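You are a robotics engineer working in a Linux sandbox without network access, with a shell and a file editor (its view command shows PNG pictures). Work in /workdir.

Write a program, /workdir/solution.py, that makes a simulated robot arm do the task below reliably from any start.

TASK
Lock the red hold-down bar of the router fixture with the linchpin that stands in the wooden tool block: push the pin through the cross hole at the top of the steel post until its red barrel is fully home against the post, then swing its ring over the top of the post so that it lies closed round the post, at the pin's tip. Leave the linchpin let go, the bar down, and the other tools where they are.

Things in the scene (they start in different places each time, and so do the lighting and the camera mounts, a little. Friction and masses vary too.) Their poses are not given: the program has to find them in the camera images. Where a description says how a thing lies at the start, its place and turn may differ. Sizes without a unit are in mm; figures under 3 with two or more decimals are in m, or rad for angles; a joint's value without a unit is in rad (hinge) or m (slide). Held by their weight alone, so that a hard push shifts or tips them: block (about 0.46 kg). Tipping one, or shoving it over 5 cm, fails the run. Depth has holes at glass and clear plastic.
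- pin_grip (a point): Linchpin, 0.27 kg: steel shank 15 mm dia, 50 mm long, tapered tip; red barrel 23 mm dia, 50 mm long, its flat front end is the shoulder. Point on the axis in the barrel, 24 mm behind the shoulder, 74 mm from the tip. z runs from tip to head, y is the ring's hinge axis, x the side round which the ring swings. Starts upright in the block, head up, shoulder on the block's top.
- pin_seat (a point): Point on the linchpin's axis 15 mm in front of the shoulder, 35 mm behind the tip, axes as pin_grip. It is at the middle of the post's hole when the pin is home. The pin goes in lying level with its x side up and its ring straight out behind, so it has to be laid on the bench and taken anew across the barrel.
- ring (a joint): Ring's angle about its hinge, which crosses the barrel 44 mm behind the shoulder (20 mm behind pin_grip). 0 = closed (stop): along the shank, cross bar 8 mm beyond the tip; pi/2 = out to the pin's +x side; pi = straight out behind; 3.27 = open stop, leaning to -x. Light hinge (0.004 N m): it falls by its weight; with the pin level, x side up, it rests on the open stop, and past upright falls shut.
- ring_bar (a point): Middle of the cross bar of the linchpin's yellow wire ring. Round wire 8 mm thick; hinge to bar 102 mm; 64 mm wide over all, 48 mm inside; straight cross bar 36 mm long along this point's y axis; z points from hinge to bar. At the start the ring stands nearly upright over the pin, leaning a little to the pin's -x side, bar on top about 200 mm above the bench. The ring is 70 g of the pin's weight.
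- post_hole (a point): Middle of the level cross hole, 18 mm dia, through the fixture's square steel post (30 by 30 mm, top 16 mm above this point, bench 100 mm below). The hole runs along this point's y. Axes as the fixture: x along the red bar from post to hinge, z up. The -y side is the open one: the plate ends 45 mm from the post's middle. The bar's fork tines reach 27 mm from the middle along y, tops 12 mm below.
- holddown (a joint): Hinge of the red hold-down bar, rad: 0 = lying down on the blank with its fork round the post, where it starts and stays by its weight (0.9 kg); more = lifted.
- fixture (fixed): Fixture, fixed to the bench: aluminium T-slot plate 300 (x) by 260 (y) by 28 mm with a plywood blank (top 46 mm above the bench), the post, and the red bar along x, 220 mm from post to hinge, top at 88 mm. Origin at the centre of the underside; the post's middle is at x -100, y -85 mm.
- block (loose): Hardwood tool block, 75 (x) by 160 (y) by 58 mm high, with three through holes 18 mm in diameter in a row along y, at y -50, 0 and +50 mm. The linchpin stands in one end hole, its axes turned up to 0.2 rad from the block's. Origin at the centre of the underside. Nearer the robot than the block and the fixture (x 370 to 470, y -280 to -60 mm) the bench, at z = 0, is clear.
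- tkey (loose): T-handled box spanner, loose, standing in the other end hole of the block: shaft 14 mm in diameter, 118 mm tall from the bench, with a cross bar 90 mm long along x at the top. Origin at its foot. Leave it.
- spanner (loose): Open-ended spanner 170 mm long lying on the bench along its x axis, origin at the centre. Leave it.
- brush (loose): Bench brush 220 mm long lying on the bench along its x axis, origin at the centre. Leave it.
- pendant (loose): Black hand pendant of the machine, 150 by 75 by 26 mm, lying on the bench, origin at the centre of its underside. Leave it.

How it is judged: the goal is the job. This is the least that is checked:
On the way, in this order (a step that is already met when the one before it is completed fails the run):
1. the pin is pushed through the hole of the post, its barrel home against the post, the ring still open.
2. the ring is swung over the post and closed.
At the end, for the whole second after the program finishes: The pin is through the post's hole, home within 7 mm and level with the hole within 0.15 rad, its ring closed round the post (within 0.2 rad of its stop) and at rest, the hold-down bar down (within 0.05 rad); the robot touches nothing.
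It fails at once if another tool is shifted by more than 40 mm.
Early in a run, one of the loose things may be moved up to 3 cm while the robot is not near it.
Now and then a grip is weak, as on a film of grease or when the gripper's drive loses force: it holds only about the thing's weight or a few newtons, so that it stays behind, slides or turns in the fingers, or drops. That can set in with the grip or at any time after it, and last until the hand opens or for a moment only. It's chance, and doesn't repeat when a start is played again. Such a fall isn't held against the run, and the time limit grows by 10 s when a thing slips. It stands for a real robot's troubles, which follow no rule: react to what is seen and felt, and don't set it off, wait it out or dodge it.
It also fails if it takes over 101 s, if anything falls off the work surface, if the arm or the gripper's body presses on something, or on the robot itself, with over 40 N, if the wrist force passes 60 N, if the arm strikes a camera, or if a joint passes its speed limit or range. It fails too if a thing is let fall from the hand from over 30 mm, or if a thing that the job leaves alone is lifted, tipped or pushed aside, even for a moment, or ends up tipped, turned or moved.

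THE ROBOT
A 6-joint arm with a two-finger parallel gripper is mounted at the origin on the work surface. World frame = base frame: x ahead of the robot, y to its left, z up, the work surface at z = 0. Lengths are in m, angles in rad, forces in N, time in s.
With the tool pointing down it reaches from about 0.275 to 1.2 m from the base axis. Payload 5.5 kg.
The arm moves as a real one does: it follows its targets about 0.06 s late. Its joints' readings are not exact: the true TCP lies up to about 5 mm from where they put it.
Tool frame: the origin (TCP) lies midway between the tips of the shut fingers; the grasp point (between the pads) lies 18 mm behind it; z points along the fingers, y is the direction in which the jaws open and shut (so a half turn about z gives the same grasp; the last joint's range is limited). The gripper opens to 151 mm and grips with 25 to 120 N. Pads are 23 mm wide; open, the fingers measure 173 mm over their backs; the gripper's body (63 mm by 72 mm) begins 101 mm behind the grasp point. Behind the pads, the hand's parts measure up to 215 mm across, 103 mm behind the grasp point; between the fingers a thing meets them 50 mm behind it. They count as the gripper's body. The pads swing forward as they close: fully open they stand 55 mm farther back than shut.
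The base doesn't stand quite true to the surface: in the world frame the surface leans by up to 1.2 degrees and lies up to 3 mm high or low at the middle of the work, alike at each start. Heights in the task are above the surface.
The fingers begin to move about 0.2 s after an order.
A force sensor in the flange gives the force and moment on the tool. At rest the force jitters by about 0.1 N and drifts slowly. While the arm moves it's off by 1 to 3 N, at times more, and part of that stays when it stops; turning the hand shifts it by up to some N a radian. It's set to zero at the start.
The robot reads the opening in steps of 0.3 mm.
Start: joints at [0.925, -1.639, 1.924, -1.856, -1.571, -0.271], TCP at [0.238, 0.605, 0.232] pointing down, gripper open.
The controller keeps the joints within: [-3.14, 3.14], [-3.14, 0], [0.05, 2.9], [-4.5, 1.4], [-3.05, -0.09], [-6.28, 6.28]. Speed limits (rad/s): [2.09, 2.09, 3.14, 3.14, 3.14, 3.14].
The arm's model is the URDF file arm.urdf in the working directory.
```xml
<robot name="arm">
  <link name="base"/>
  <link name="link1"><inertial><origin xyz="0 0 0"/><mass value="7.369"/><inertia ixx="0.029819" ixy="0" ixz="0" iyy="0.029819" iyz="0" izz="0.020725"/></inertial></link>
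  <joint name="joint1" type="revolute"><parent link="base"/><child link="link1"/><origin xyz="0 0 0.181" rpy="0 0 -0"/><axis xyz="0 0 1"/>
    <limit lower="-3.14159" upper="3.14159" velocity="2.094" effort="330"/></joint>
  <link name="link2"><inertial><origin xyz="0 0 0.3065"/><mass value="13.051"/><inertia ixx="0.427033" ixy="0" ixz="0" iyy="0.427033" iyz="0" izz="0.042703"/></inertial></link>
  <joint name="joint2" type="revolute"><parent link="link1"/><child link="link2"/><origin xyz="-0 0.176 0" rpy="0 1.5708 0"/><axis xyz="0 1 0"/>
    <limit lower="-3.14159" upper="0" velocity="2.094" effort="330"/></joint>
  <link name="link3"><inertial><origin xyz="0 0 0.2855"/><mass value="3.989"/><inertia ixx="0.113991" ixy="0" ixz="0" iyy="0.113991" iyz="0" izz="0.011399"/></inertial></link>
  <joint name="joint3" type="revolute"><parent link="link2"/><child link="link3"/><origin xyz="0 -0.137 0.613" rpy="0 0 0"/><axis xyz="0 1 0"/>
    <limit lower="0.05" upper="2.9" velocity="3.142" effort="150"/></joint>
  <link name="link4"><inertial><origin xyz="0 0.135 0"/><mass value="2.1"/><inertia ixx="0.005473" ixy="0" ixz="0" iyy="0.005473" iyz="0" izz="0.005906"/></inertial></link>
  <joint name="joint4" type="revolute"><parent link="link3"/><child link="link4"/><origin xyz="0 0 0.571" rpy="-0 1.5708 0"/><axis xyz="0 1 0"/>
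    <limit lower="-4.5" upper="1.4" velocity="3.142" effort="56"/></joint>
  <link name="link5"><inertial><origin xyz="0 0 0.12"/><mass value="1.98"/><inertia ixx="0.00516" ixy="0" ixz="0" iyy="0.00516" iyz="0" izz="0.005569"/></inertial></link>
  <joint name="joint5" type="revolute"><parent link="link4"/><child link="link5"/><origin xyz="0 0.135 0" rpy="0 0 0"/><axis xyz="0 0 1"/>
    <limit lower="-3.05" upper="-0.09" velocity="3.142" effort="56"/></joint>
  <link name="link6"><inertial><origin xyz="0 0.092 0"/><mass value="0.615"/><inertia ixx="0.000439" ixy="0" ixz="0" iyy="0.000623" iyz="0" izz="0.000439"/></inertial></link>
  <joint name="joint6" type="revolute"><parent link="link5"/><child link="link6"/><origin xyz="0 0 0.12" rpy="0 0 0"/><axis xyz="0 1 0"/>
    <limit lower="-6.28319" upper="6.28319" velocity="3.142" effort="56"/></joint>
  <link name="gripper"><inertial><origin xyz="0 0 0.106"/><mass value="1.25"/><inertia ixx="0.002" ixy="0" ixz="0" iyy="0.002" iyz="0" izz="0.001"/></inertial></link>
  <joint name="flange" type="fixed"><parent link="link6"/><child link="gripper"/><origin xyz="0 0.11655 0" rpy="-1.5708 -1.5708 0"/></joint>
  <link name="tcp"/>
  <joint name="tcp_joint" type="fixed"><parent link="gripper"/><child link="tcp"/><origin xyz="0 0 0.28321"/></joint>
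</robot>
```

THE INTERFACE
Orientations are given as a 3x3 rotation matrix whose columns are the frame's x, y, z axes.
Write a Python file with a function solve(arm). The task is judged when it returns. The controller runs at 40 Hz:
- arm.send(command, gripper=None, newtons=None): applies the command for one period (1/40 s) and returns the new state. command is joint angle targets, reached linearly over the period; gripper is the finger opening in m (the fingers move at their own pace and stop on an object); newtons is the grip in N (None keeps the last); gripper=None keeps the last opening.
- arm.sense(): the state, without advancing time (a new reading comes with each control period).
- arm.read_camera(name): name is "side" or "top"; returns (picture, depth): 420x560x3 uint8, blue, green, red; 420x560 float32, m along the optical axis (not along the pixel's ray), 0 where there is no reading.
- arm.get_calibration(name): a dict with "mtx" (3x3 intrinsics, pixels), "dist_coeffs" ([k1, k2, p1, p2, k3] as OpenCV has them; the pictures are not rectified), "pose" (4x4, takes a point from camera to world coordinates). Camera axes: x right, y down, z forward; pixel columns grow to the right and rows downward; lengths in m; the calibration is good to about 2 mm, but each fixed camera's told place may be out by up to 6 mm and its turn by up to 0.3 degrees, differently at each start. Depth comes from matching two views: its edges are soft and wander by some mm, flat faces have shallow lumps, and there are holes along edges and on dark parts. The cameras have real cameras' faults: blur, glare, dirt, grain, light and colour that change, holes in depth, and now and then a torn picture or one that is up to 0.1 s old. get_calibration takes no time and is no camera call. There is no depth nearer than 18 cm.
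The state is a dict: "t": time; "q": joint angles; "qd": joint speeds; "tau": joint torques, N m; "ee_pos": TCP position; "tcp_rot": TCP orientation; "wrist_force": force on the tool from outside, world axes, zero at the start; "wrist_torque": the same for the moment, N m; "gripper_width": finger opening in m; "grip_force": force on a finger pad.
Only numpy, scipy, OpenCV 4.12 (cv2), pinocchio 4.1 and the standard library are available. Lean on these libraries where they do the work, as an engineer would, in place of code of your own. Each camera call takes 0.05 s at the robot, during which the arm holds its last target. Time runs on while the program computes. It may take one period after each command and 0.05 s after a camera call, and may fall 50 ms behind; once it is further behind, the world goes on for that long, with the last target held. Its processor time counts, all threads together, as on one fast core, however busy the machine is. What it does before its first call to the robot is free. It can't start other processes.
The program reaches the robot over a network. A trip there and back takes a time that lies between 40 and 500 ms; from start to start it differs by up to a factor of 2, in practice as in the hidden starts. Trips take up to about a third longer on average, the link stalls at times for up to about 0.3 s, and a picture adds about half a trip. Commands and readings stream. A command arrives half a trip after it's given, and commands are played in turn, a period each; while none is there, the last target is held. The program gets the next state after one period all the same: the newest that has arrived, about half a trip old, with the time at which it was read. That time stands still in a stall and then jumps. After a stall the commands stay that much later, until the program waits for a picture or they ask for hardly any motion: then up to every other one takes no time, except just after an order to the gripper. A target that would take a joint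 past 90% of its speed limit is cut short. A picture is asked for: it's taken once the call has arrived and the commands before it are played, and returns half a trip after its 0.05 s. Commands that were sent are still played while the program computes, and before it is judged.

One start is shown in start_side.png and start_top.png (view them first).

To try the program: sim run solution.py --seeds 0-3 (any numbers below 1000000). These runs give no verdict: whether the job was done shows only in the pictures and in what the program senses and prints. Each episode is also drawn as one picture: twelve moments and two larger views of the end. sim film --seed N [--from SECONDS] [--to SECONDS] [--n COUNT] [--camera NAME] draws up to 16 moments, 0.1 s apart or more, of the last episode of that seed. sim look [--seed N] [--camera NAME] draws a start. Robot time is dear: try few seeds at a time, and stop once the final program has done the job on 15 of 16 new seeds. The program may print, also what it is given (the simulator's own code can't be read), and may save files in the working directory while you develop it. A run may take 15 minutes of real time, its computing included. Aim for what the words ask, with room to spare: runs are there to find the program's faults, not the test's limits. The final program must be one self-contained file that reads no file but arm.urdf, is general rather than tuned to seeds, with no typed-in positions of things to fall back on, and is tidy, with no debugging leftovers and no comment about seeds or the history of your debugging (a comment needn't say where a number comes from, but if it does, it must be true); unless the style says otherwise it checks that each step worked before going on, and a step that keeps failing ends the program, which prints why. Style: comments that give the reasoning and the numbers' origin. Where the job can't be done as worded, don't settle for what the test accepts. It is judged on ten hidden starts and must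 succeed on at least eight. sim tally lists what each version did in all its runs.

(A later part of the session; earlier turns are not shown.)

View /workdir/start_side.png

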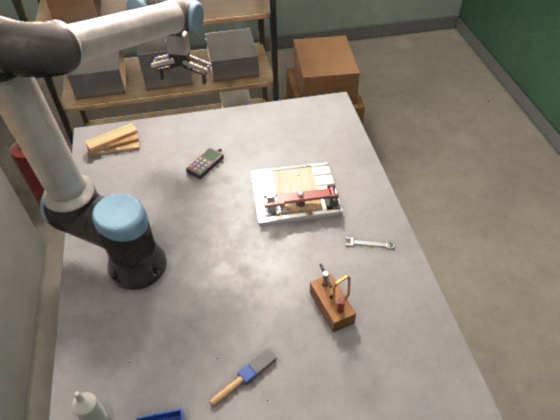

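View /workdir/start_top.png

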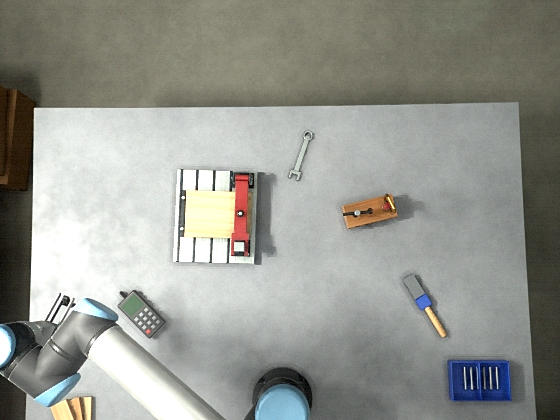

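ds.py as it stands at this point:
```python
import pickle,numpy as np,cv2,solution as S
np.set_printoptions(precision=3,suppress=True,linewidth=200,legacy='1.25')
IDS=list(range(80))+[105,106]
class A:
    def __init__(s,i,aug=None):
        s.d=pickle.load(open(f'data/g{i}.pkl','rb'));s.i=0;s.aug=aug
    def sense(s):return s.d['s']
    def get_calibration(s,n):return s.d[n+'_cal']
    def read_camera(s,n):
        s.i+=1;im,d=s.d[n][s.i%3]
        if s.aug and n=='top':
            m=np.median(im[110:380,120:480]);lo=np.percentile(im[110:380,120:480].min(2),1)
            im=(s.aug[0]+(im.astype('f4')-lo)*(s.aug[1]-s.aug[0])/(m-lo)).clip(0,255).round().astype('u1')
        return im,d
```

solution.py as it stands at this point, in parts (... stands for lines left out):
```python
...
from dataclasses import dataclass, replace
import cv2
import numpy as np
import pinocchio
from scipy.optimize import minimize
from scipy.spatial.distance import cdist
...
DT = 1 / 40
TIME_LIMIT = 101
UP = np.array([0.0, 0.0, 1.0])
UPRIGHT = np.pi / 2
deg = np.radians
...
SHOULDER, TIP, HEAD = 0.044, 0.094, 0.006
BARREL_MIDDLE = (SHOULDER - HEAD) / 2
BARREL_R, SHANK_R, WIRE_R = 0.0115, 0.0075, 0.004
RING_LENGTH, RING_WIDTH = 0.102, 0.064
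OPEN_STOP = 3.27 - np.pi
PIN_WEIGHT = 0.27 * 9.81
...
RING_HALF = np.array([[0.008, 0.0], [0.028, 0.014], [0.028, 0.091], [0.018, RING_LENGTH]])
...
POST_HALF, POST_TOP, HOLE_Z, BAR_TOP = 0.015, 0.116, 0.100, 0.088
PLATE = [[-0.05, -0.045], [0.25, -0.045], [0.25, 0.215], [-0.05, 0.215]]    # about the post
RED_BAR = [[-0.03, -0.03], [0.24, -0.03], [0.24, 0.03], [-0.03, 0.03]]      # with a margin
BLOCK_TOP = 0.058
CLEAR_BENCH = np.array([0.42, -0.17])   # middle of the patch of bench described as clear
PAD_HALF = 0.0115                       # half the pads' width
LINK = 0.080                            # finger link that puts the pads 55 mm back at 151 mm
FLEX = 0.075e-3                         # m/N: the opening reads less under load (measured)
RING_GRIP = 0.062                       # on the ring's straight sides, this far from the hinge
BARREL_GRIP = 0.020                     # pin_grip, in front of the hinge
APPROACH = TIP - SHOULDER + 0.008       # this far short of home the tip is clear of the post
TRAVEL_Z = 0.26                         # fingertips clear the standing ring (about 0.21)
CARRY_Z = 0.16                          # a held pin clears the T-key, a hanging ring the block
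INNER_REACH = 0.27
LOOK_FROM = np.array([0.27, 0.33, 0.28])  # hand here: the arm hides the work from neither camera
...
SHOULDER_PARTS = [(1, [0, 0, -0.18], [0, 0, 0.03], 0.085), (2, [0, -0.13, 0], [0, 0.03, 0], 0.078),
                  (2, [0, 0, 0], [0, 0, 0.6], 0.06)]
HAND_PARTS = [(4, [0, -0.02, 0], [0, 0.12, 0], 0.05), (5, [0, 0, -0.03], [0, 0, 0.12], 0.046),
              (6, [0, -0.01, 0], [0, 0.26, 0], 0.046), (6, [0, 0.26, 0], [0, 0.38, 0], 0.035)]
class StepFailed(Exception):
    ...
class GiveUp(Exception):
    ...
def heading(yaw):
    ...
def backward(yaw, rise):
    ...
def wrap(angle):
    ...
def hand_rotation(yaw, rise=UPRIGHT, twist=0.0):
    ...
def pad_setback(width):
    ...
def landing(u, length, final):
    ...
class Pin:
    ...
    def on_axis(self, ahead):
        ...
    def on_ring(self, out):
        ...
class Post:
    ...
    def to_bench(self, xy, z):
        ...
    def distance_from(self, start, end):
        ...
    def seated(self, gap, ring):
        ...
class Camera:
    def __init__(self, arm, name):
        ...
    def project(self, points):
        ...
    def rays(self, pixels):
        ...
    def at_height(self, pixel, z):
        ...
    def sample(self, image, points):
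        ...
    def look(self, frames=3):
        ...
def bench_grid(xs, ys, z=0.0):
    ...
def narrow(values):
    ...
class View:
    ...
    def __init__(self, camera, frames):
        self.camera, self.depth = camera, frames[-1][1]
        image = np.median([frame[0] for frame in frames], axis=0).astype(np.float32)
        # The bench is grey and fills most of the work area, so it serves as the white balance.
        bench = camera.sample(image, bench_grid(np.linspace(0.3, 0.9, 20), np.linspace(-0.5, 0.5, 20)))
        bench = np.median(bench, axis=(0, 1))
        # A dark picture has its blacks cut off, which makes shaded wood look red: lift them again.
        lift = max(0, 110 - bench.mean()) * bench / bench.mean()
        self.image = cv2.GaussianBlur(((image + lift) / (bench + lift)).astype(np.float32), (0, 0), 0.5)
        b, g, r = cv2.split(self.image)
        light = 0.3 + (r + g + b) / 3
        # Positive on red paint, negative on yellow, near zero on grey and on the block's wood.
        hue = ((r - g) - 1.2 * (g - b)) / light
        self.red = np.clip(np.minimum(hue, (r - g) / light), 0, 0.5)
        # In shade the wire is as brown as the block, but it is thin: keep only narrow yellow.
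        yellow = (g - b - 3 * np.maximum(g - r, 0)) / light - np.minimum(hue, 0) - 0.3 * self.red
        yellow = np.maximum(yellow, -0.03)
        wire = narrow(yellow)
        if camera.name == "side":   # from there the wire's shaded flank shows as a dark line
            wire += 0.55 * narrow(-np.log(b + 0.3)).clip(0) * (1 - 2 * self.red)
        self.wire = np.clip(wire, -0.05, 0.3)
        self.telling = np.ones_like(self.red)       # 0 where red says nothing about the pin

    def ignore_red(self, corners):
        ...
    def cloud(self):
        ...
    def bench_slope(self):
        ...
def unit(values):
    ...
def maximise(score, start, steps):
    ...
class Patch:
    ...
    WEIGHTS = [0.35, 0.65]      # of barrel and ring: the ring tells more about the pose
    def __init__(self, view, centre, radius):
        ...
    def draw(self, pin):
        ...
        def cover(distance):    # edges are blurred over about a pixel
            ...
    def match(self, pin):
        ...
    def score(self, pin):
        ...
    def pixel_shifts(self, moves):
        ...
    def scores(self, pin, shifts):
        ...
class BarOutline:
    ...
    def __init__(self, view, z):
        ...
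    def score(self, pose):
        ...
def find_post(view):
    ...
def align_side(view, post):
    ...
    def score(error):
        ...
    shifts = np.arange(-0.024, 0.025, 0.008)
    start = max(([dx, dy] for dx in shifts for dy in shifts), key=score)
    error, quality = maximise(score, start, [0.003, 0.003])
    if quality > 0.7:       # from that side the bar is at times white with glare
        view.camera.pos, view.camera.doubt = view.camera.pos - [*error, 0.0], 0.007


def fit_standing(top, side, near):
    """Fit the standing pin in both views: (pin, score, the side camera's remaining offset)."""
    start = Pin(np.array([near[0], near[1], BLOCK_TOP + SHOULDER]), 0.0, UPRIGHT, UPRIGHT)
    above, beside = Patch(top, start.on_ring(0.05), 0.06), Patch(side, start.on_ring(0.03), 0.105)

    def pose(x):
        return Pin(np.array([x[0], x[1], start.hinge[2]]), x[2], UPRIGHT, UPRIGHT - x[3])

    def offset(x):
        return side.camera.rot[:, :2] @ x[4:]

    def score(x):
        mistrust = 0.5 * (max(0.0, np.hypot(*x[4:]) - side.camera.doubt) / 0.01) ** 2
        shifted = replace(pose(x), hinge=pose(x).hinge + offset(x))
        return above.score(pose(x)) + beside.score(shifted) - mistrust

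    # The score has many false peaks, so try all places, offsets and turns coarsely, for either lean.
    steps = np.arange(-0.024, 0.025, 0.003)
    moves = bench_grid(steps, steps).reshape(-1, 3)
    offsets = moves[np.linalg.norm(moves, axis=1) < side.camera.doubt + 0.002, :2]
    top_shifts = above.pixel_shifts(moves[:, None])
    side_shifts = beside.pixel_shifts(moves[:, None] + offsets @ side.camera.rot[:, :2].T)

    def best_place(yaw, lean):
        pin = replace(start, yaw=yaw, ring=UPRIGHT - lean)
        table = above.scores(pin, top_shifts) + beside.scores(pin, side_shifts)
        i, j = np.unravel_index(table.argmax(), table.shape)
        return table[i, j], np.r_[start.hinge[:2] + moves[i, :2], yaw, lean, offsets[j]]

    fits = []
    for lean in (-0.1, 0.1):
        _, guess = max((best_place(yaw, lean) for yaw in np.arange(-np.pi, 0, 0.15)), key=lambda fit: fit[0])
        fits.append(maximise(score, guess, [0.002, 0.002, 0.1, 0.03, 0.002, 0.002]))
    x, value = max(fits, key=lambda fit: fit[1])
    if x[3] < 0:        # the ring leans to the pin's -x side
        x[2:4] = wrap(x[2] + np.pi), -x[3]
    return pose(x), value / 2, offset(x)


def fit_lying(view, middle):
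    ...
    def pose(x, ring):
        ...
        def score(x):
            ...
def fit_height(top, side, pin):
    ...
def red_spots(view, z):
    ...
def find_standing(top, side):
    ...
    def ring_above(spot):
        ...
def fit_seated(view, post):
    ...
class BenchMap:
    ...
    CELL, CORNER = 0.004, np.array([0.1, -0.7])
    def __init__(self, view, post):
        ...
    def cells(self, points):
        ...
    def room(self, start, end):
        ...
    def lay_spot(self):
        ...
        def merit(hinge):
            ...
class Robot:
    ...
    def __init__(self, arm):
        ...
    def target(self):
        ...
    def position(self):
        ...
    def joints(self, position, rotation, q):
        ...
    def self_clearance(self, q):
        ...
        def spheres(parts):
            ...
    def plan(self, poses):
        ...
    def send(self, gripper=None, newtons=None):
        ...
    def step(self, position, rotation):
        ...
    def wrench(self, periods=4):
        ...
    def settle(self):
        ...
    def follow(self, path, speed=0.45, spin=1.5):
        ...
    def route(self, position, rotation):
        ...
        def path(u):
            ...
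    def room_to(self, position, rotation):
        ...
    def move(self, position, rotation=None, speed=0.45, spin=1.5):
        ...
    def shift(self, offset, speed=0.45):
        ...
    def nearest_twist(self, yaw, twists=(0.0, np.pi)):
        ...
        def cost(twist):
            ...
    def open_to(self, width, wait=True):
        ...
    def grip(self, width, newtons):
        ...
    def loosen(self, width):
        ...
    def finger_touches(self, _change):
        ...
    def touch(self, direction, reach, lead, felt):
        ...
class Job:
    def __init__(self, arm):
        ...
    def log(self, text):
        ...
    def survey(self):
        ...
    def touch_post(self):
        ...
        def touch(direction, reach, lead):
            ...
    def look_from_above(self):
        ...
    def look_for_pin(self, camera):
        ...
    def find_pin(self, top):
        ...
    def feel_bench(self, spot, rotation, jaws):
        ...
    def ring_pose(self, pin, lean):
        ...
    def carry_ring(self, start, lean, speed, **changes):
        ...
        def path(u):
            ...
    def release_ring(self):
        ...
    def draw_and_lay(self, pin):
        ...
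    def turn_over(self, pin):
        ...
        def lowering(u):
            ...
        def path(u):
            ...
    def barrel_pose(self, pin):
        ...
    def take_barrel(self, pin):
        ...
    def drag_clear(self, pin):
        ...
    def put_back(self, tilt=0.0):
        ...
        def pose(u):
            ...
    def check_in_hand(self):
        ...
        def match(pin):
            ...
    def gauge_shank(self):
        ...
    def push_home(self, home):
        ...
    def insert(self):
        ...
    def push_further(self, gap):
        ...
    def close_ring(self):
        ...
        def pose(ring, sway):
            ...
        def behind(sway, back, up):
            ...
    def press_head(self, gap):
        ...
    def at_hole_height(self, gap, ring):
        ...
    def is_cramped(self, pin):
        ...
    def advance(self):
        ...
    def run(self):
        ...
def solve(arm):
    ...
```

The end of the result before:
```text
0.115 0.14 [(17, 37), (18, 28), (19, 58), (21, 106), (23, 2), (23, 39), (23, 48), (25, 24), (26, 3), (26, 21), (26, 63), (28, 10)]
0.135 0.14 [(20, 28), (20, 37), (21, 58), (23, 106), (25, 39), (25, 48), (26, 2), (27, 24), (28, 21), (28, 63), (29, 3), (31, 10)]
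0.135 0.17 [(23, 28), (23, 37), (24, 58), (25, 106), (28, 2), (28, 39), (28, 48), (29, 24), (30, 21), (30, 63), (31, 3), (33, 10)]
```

```bash
cd /workdir && cp solution.py sol_v29.py && python3 - <<'E'
s=open('solution.py').read()
def rep(a,b):
    global s
    assert s.count(a)==1,a
    s=s.replace(a,b)
rep('''        self.telling = np.ones_like''','''        self.wood = np.clip((r - b) / light, 0, None)
        self.telling = np.ones_like''')
rep('''def fit_standing(top''','''def find_block(view, post):
    """Fit the block's silhouette to the wood-coloured patches: its two end holes, or none."""
    box = np.array([[x, y, z] for x in (-0.08, 0.08) for y in (-0.0375, 0.0375) for z in (0, BLOCK_TOP)])
    wood, fits = cv2.GaussianBlur(view.wood, (0, 0), 2.0), []
    for level in (0.06, 0.12, 0.24):
        mask = (wood > level).astype(np.uint8)
        for contour in cv2.findContours(mask, cv2.RETR_EXTERNAL, cv2.CHAIN_APPROX_NONE)[0]:
            if not 900 < cv2.contourArea(contour) < 3500:       # the block covers about 1700 pixels
                continue
            dx, dy, cx, cy = cv2.fitLine(contour, cv2.DIST_L2, 0, 0.01, 0.01).ravel()
            centre = view.camera.at_height([cx, cy], BLOCK_TOP)
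            along = view.camera.at_height([cx + dx, cy + dy], BLOCK_TOP) - centre
            seen = cv2.getRectSubPix(view.wood, (101, 101), (round(cx), round(cy)))
            seen = unit(np.minimum(seen, 0.6 * np.median(seen[42:59, 42:59])))

            def score(x):
                pixels = view.camera.project(box @ pinocchio.exp3(UP * x[2]).T + [x[0], x[1], 0])
                hull = cv2.convexHull(((pixels - [round(cx) - 50, round(cy) - 50]) * 16).astype(np.int32))
                drawing = cv2.fillConvexPoly(np.zeros((101, 101), np.uint8), hull, 255, cv2.LINE_AA, 4)
                return unit(drawing.astype(np.float32)) @ seen
            fits.append(maximise(score, [*centre[:2], np.arctan2(along[1], along[0])], [0.004, 0.004, 0.05]))
    return sorted(fits,key=lambda f:-f[1])


def fit_standing(top''')
open('solution.py','w').write(s)
E
cat > t9.py <<'E'
from ds import *
import time
K={r[0]:r for r in pickle.load(open('keys.pkl','rb'))}
for i in IDS:
    o=''
    for aug in(None,(-40,45),(110,290),(150,210)):
        a=A(i,aug)
        if aug and not 100<np.median(a.d['top'][0][0][110:380,120:480])<220:continue
        j=S.Job(a)
        try:j.survey()
        except S.GiveUp:continue
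        v=j.top.look();t=time.process_time();F=S.find_block(v,j.post);t=time.process_time()-t;p=K[i][1]
        if not F:o+=' NONE';continue
        x,q=F[0];d=min((x[:2]+s*.05*S.heading(x[2])[:2]-p.hinge[:2] for s in(1,-1)),key=np.linalg.norm)
        other=max([f[1] for f in F if np.hypot(*(f[0]-x)[:2])>.03],default=0)
        o+=' | %5.1f %5.1f dy%5.2f q%.2f o%.2f'%(*d*1e3,S.wrap(2*(p.yaw-x[2]))/2,q,other)
    print(i,o,'%.2f'%t)
E
python3 t9.py
```

```text
0  |   0.1  -2.1 dy-0.22 q0.97 o0.88 0.04
1  |  -0.1   2.7 dy 0.03 q0.97 o0.91 | -491.0 951.5 dy 1.53 q0.93 o0.93 |  -1.2   1.6 dy 0.04 q0.95 o0.60 |   0.2   2.4 dy 0.03 q0.97 o0.63 0.02
2  |  -2.2  -2.2 dy-0.15 q0.97 o0.87 |  -3.1  -1.2 dy-0.16 q0.93 o0.76 |  -3.8  -3.9 dy-0.16 q0.96 o0.85 |  -2.2  -1.8 dy-0.15 q0.96 o0.88 0.02
3  |  -0.9  -2.7 dy-0.01 q0.98 o0.83 |  -1.2  -2.1 dy-0.01 q0.96 o0.79 |  -0.9  -3.0 dy-0.01 q0.96 o0.83 |  -0.9  -2.6 dy-0.00 q0.98 o0.81 0.01
4  |   0.6  -1.8 dy-0.02 q0.98 o0.88 |   0.2  -2.0 dy-0.02 q0.96 o0.88 |   0.3  -3.3 dy-0.03 q0.97 o0.81 |   0.6  -1.6 dy-0.03 q0.97 o0.88 0.02
5  |   1.4   1.4 dy-0.13 q0.96 o0.91 |   3.3   1.2 dy-0.12 q0.91 o0.87 |  -0.0  -2.3 dy-0.12 q0.88 o0.37 |   0.4   1.2 dy-0.13 q0.97 o0.88 0.03
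6  |  -1.4   1.1 dy 0.15 q0.98 o0.90 |  -3.4   2.0 dy 0.15 q0.94 o0.89 |   0.2   0.2 dy 0.17 q0.96 o0.70 |  -1.8   1.7 dy 0.15 q0.97 o0.55 0.01
7  |   0.5  -0.9 dy-0.08 q0.98 o0.83 |   1.3  -0.0 dy-0.09 q0.94 o0.80 |   0.1  -3.1 dy-0.08 q0.97 o0.68 |   0.6  -0.3 dy-0.09 q0.97 o0.73 0.01
8  |  -0.5   2.8 dy-0.05 q0.97 o0.86 0.04
9  |   0.8  -6.3 dy-0.22 q0.96 o0.66 0.04
10  |  -1.8   3.2 dy-0.05 q0.97 o0.82 0.04
11  |  -0.3   0.5 dy 0.13 q0.96 o0.66 0.01
12  |   0.2  -2.2 dy 0.02 q0.98 o0.92 |   3.5  -0.9 dy 0.02 q0.91 o0.90 |  -0.7  -2.5 dy 0.02 q0.97 o0.68 |   1.0  -1.5 dy 0.02 q0.97 o0.91 0.02
13  | -540.3 1028.1 dy 1.23 q0.90 o0.89 | -540.5 1030.7 dy 1.24 q0.86 o0.82 |   1.4   3.6 dy 0.11 q0.91 o0.66 | -541.2 1028.6 dy 1.24 q0.90 o0.88 0.02
14  |  -0.6  -1.1 dy-0.19 q0.97 o0.85 |   1.3   1.4 dy-0.20 q0.92 o0.82 |  -0.9  -2.6 dy-0.19 q0.96 o0.64 |  -0.4  -0.5 dy-0.20 q0.97 o0.84 0.01
15  |  -1.3   6.6 dy 0.14 q0.98 o0.86 |   1.3   8.2 dy 0.14 q0.92 o0.82 |  -2.7   5.1 dy 0.14 q0.97 o0.82 |  -0.4   6.8 dy 0.14 q0.97 o0.86 0.02
16  |  -1.5   1.1 dy 0.09 q0.97 o0.90 |   0.6   3.0 dy 0.09 q0.93 o0.84 |  -2.2   0.1 dy 0.08 q0.95 o0.84 |  -1.3   1.8 dy 0.09 q0.97 o0.62 0.01
17  |  -1.2   1.2 dy 0.06 q0.97 o0.72 |  -1.9   2.1 dy 0.06 q0.92 o0.73 |  -0.8   0.8 dy 0.06 q0.95 o0.65 |  -1.1   1.4 dy 0.06 q0.97 o0.74 0.01
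18  |  -0.2  -0.5 dy 0.11 q0.97 o0.67 0.02
19  |   0.6  -1.1 dy-0.03 q0.98 o0.90 |  -0.1   0.4 dy-0.02 q0.95 o0.88 |  -0.6  -3.1 dy-0.03 q0.98 o0.65 |   0.8  -0.6 dy-0.03 q0.98 o0.89 0.01
20  |  -1.0   2.7 dy-0.08 q0.97 o0.86 |  -0.8   3.3 dy-0.08 q0.95 o0.74 |   0.7  -2.6 dy-0.09 q0.93 o0.61 |  -1.2   2.2 dy-0.09 q0.98 o0.87 0.02
21  |   0.1  -0.7 dy 0.07 q0.98 o0.73 |  -1.2   0.9 dy 0.08 q0.93 o0.74 |  -0.9  -2.3 dy 0.06 q0.97 o0.71 |   0.1   0.0 dy 0.07 q0.97 o0.70 0.01
22  |  -0.3   0.5 dy-0.20 q0.97 o0.71 |  -2.1   0.8 dy-0.20 q0.95 o0.75 |   2.3  -2.6 dy-0.20 q0.96 o0.68 |  -0.6   0.6 dy-0.20 q0.97 o0.73 0.02
23  |  -0.5  -0.4 dy-0.04 q0.97 o0.83 |  -2.8   2.2 dy-0.03 q0.92 o0.82 |  -1.0   0.5 dy-0.04 q0.97 o0.83 0.02
24  |  -0.3  -2.5 dy 0.00 q0.98 o0.89 0.04
25  |  -0.8  -0.4 dy 0.14 q0.98 o0.89 |   0.6   1.3 dy 0.14 q0.94 o0.88 |  -1.6  -2.6 dy 0.14 q0.97 o0.67 |  -0.6  -0.1 dy 0.14 q0.97 o0.89 0.02
26  |  -0.6  -0.1 dy-0.06 q0.97 o0.86 |   0.7   0.9 dy-0.07 q0.93 o0.78 |  -0.6  -1.3 dy-0.06 q0.93 o0.64 |  -0.6  -0.3 dy-0.06 q0.98 o0.85 0.02
27  |  -0.8   0.7 dy-0.14 q0.98 o0.85 |  -3.3   2.1 dy-0.13 q0.95 o0.80 |  -0.8  -2.0 dy-0.14 q0.93 o0.63 |  -0.7   1.6 dy-0.14 q0.97 o0.84 0.02
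28  |  -2.5   7.0 dy 0.12 q0.98 o0.91 0.03
29  |   0.1  -0.7 dy 0.04 q0.98 o0.86 |   0.1  -2.2 dy 0.05 q0.93 o0.78 |   0.4  -4.5 dy 0.04 q0.94 o0.58 |   0.1  -0.3 dy 0.04 q0.96 o0.67 0.01
30  |  -0.8  -1.9 dy 0.07 q0.98 o0.49 |   2.2  -0.8 dy 0.06 q0.92 o0.54 |  -1.6  -2.9 dy 0.07 q0.96 o0.64 |  -0.6  -1.7 dy 0.06 q0.98 o0.62 0.02
31  |   1.5   1.2 dy 0.23 q0.97 o0.90 |   1.0   1.9 dy 0.24 q0.94 o0.68 |   1.1   0.4 dy 0.23 q0.95 o0.91 |   1.4   1.2 dy 0.24 q0.97 o0.88 0.02
32  |   0.1   0.5 dy 0.01 q0.97 o0.91 0.04
33  |  -0.8   4.2 dy-0.18 q0.98 o0.82 |  -2.2   4.8 dy-0.17 q0.95 o0.79 |   0.4  -0.4 dy-0.19 q0.95 o0.67 |  -1.3   4.7 dy-0.17 q0.97 o0.70 0.01
34  |  -1.4   3.2 dy 0.05 q0.97 o0.73 | -39.3 344.2 dy-1.20 q0.55 o0.35 |  -1.7   3.2 dy 0.05 q0.78 o0.64 |  39.3 357.0 dy-0.33 q0.58 o0.00 0.01
35  |  -1.9   4.7 dy-0.12 q0.98 o0.90 |  -0.4   6.5 dy-0.12 q0.93 o0.85 |  -1.7   4.2 dy-0.12 q0.97 o0.64 |  -1.3   4.6 dy-0.11 q0.98 o0.59 0.02
36  |  -3.1   5.5 dy-0.03 q0.98 o0.91 |  -1.2   8.1 dy-0.03 q0.93 o0.86 |  -2.9   3.9 dy-0.03 q0.97 o0.65 |  -2.7   5.8 dy-0.02 q0.97 o0.90 0.02
37  |  -2.2  -3.8 dy 0.04 q0.98 o0.71 0.02
38  |  -1.5   3.0 dy-0.14 q0.98 o0.85 |   1.6   4.5 dy-0.13 q0.92 o0.81 |  -2.2   0.9 dy-0.14 q0.97 o0.64 |  -0.4   4.0 dy-0.15 q0.97 o0.84 0.02
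39  |  -0.6  -6.9 dy 0.00 q0.97 o0.88 |  -1.1  -5.3 dy 0.00 q0.94 o0.79 |   3.5 -10.5 dy 0.04 q0.88 o0.34 |  -0.4  -6.6 dy 0.01 q0.97 o0.62 0.01
40  |  -1.2  -1.0 dy-0.16 q0.97 o0.53 |  -3.3  -1.3 dy-0.17 q0.91 o0.59 |  -1.0  -1.0 dy-0.15 q0.96 o0.75 |  -1.3  -1.2 dy-0.16 q0.97 o0.55 0.01
41  |  -1.6   4.6 dy 0.15 q0.97 o0.89 |  -1.8   5.6 dy 0.16 q0.90 o0.89 |  -2.3   3.1 dy 0.15 q0.96 o0.69 |  -1.5   5.0 dy 0.15 q0.97 o0.78 0.02
42  |  -1.6   2.4 dy 0.15 q0.98 o0.87 |   1.2   5.0 dy 0.16 q0.92 o0.81 |  -2.2  -0.4 dy 0.15 q0.96 o0.65 |  -1.2   2.8 dy 0.15 q0.97 o0.86 0.02
43  |   0.5  -1.3 dy 0.12 q0.97 o0.90 |   0.8  -0.5 dy 0.13 q0.95 o0.87 |  -0.6  -4.9 dy 0.13 q0.96 o0.65 |   0.8  -1.2 dy 0.13 q0.97 o0.89 0.02
44  |  -0.8  -0.1 dy-0.03 q0.97 o0.70 |  -0.7   0.5 dy-0.03 q0.95 o0.56 |  -1.2  -2.2 dy-0.03 q0.96 o0.64 |  -0.7   0.2 dy-0.03 q0.97 o0.66 0.01
45  |  -0.9   4.5 dy 0.12 q0.98 o0.54 |  -4.0   5.1 dy 0.13 q0.93 o0.57 |  -0.7   3.9 dy 0.12 q0.96 o0.65 |  -1.3   4.8 dy 0.12 q0.97 o0.56 0.02
46  |  -3.2   7.3 dy 0.01 q0.96 o0.88 0.03
47  |   1.1   1.7 dy 0.12 q0.96 o0.89 0.03
48  |  -1.6  -8.0 dy-0.25 q0.97 o0.79 |  -0.3  -8.8 dy-0.24 q0.88 o0.63 |  -0.3 -11.0 dy-0.25 q0.90 o0.77 |  -0.5  -6.0 dy-0.23 q0.97 o0.72 0.01
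49  |  -2.8   3.5 dy 0.03 q0.98 o0.89 |  -1.6   5.1 dy 0.03 q0.96 o0.86 |  -3.7   0.4 dy 0.02 q0.96 o0.66 |  -2.4   4.0 dy 0.03 q0.98 o0.88 0.02
50  |  -1.3   0.0 dy-0.07 q0.97 o0.90 0.04
51  |  -3.2   6.5 dy 0.12 q0.97 o0.86 | -631.0 1038.3 dy-1.32 q0.67 o0.65 |  -4.1   6.4 dy 0.12 q0.70 o0.62 |  -2.5   6.4 dy 0.12 q0.95 o0.90 0.02
52  |  -1.9   1.9 dy 0.02 q0.97 o0.90 |  -2.5   2.1 dy 0.01 q0.94 o0.53 |  -1.5  -1.0 dy 0.01 q0.94 o0.85 |  -2.1   2.5 dy 0.02 q0.97 o0.53 0.01
53  |  -0.4   2.2 dy-0.09 q0.98 o0.90 |  -0.2   2.9 dy-0.10 q0.96 o0.86 |  -1.1   1.3 dy-0.09 q0.95 o0.64 |  -0.2   2.6 dy-0.09 q0.98 o0.89 0.02
54  |   1.5  -2.2 dy 0.05 q0.97 o0.91 0.04
55  |  -0.4   0.0 dy 0.05 q0.98 o0.85 |   0.9   1.9 dy 0.05 q0.93 o0.77 |  -1.0  -1.9 dy 0.05 q0.97 o0.66 |  -0.4   0.2 dy 0.05 q0.98 o0.84 0.02
56  |   4.9 -24.9 dy-0.07 q0.95 o0.66 0.03
57  |  -2.2   4.7 dy-0.02 q0.97 o0.91 0.04
58  |  -1.5  -5.0 dy-0.03 q0.97 o0.89 |   1.1  -3.6 dy-0.04 q0.89 o0.86 |  -4.3  -5.6 dy-0.04 q0.95 o0.67 |  -0.1  -4.7 dy-0.03 q0.96 o0.90 0.02
59  |  -1.6   3.5 dy 0.07 q0.98 o0.90 |  -0.5   3.4 dy 0.07 q0.95 o0.84 |  -1.5   3.4 dy 0.07 q0.98 o0.90 0.02
60  |  -0.4   6.8 dy-0.25 q0.96 o0.84 0.03
61  |   1.3   0.8 dy 0.03 q0.97 o0.84 0.03
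62  |  -0.5   1.9 dy-0.19 q0.97 o0.89 |  -0.6   1.8 dy-0.19 q0.95 o0.81 |  -1.5   1.5 dy-0.18 q0.97 o0.89 |  -0.4   1.8 dy-0.19 q0.97 o0.64 0.02
63  |  -1.3  -1.0 dy-0.00 q0.98 o0.65 |  -4.3   0.5 dy-0.01 q0.94 o0.62 |   1.6  -4.3 dy-0.00 q0.97 o0.67 |  -2.5  -0.5 dy-0.01 q0.97 o0.63 0.01
64  |  -1.1   3.5 dy 0.01 q0.98 o0.91 |   1.5   5.2 dy 0.00 q0.94 o0.91 |  -1.3   1.5 dy 0.00 q0.97 o0.66 |  -0.8   3.8 dy 0.01 q0.98 o0.72 0.02
65  |  -4.4   0.3 dy-0.23 q0.95 o0.85 0.03
66  |  -1.0   2.9 dy 0.01 q0.95 o0.90 0.04
67  |  -1.3   2.0 dy-0.18 q0.95 o0.91 0.03
68  |   1.0  -0.2 dy 0.12 q0.96 o0.54 0.01
69  |   2.1   0.1 dy 0.04 q0.96 o0.88 0.04
70  |  -1.8   1.2 dy-0.04 q0.98 o0.86 |  -2.5   2.9 dy-0.03 q0.95 o0.85 |  -3.2  -0.6 dy-0.05 q0.97 o0.63 |  -1.8   1.7 dy-0.04 q0.98 o0.67 0.02
71  |  -0.3  -3.0 dy-0.02 q0.98 o0.90 |  -0.1  -1.5 dy-0.02 q0.95 o0.89 |  -0.5  -5.1 dy-0.02 q0.96 o0.69 |  -0.1  -2.5 dy-0.02 q0.97 o0.90 0.02
72  | -639.9 853.7 dy 1.15 q0.92 o0.85 | -641.9 855.8 dy 1.13 q0.86 o0.39 | -642.1 853.1 dy 1.16 q0.89 o0.00 0.01
73  |  -0.6   1.5 dy-0.17 q0.97 o0.86 | -504.6 899.6 dy 1.18 q0.76 o0.55 |  -0.2   1.4 dy-0.16 q0.97 o0.66 |  -0.8   1.8 dy-0.17 q0.97 o0.85 0.02
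74  |  -0.0   0.0 dy 0.21 q0.98 o0.83 |   1.9   1.8 dy 0.20 q0.91 o0.68 |   0.3   0.8 dy 0.20 q0.97 o0.66 0.01
75  |  -0.5   0.4 dy 0.12 q0.97 o0.90 0.03
76  |  -0.7   4.8 dy-0.22 q0.95 o0.90 |   1.5   5.8 dy-0.22 q0.87 o0.83 |  -0.5   5.2 dy-0.22 q0.95 o0.88 0.02
77  |  -0.7   1.2 dy 0.04 q0.98 o0.69 |  -1.6   3.5 dy 0.04 q0.96 o0.74 |  -1.6  -0.6 dy 0.04 q0.97 o0.68 |  -0.8   1.9 dy 0.04 q0.98 o0.72 0.01
78  |  -0.9   1.3 dy-0.10 q0.97 o0.87 0.03
79  |  -1.2  -1.2 dy 0.03 q0.98 o0.91 |  -1.4  -1.5 dy 0.04 q0.94 o0.89 |  -0.7  -1.8 dy 0.03 q0.97 o0.63 |  -1.0  -1.0 dy 0.03 q0.98 o0.90 0.02
105  |  -1.1   2.2 dy 0.11 q0.98 o0.66 0.03
106  |  -3.5  -6.6 dy-0.18 q0.92 o0.89 0.05
```

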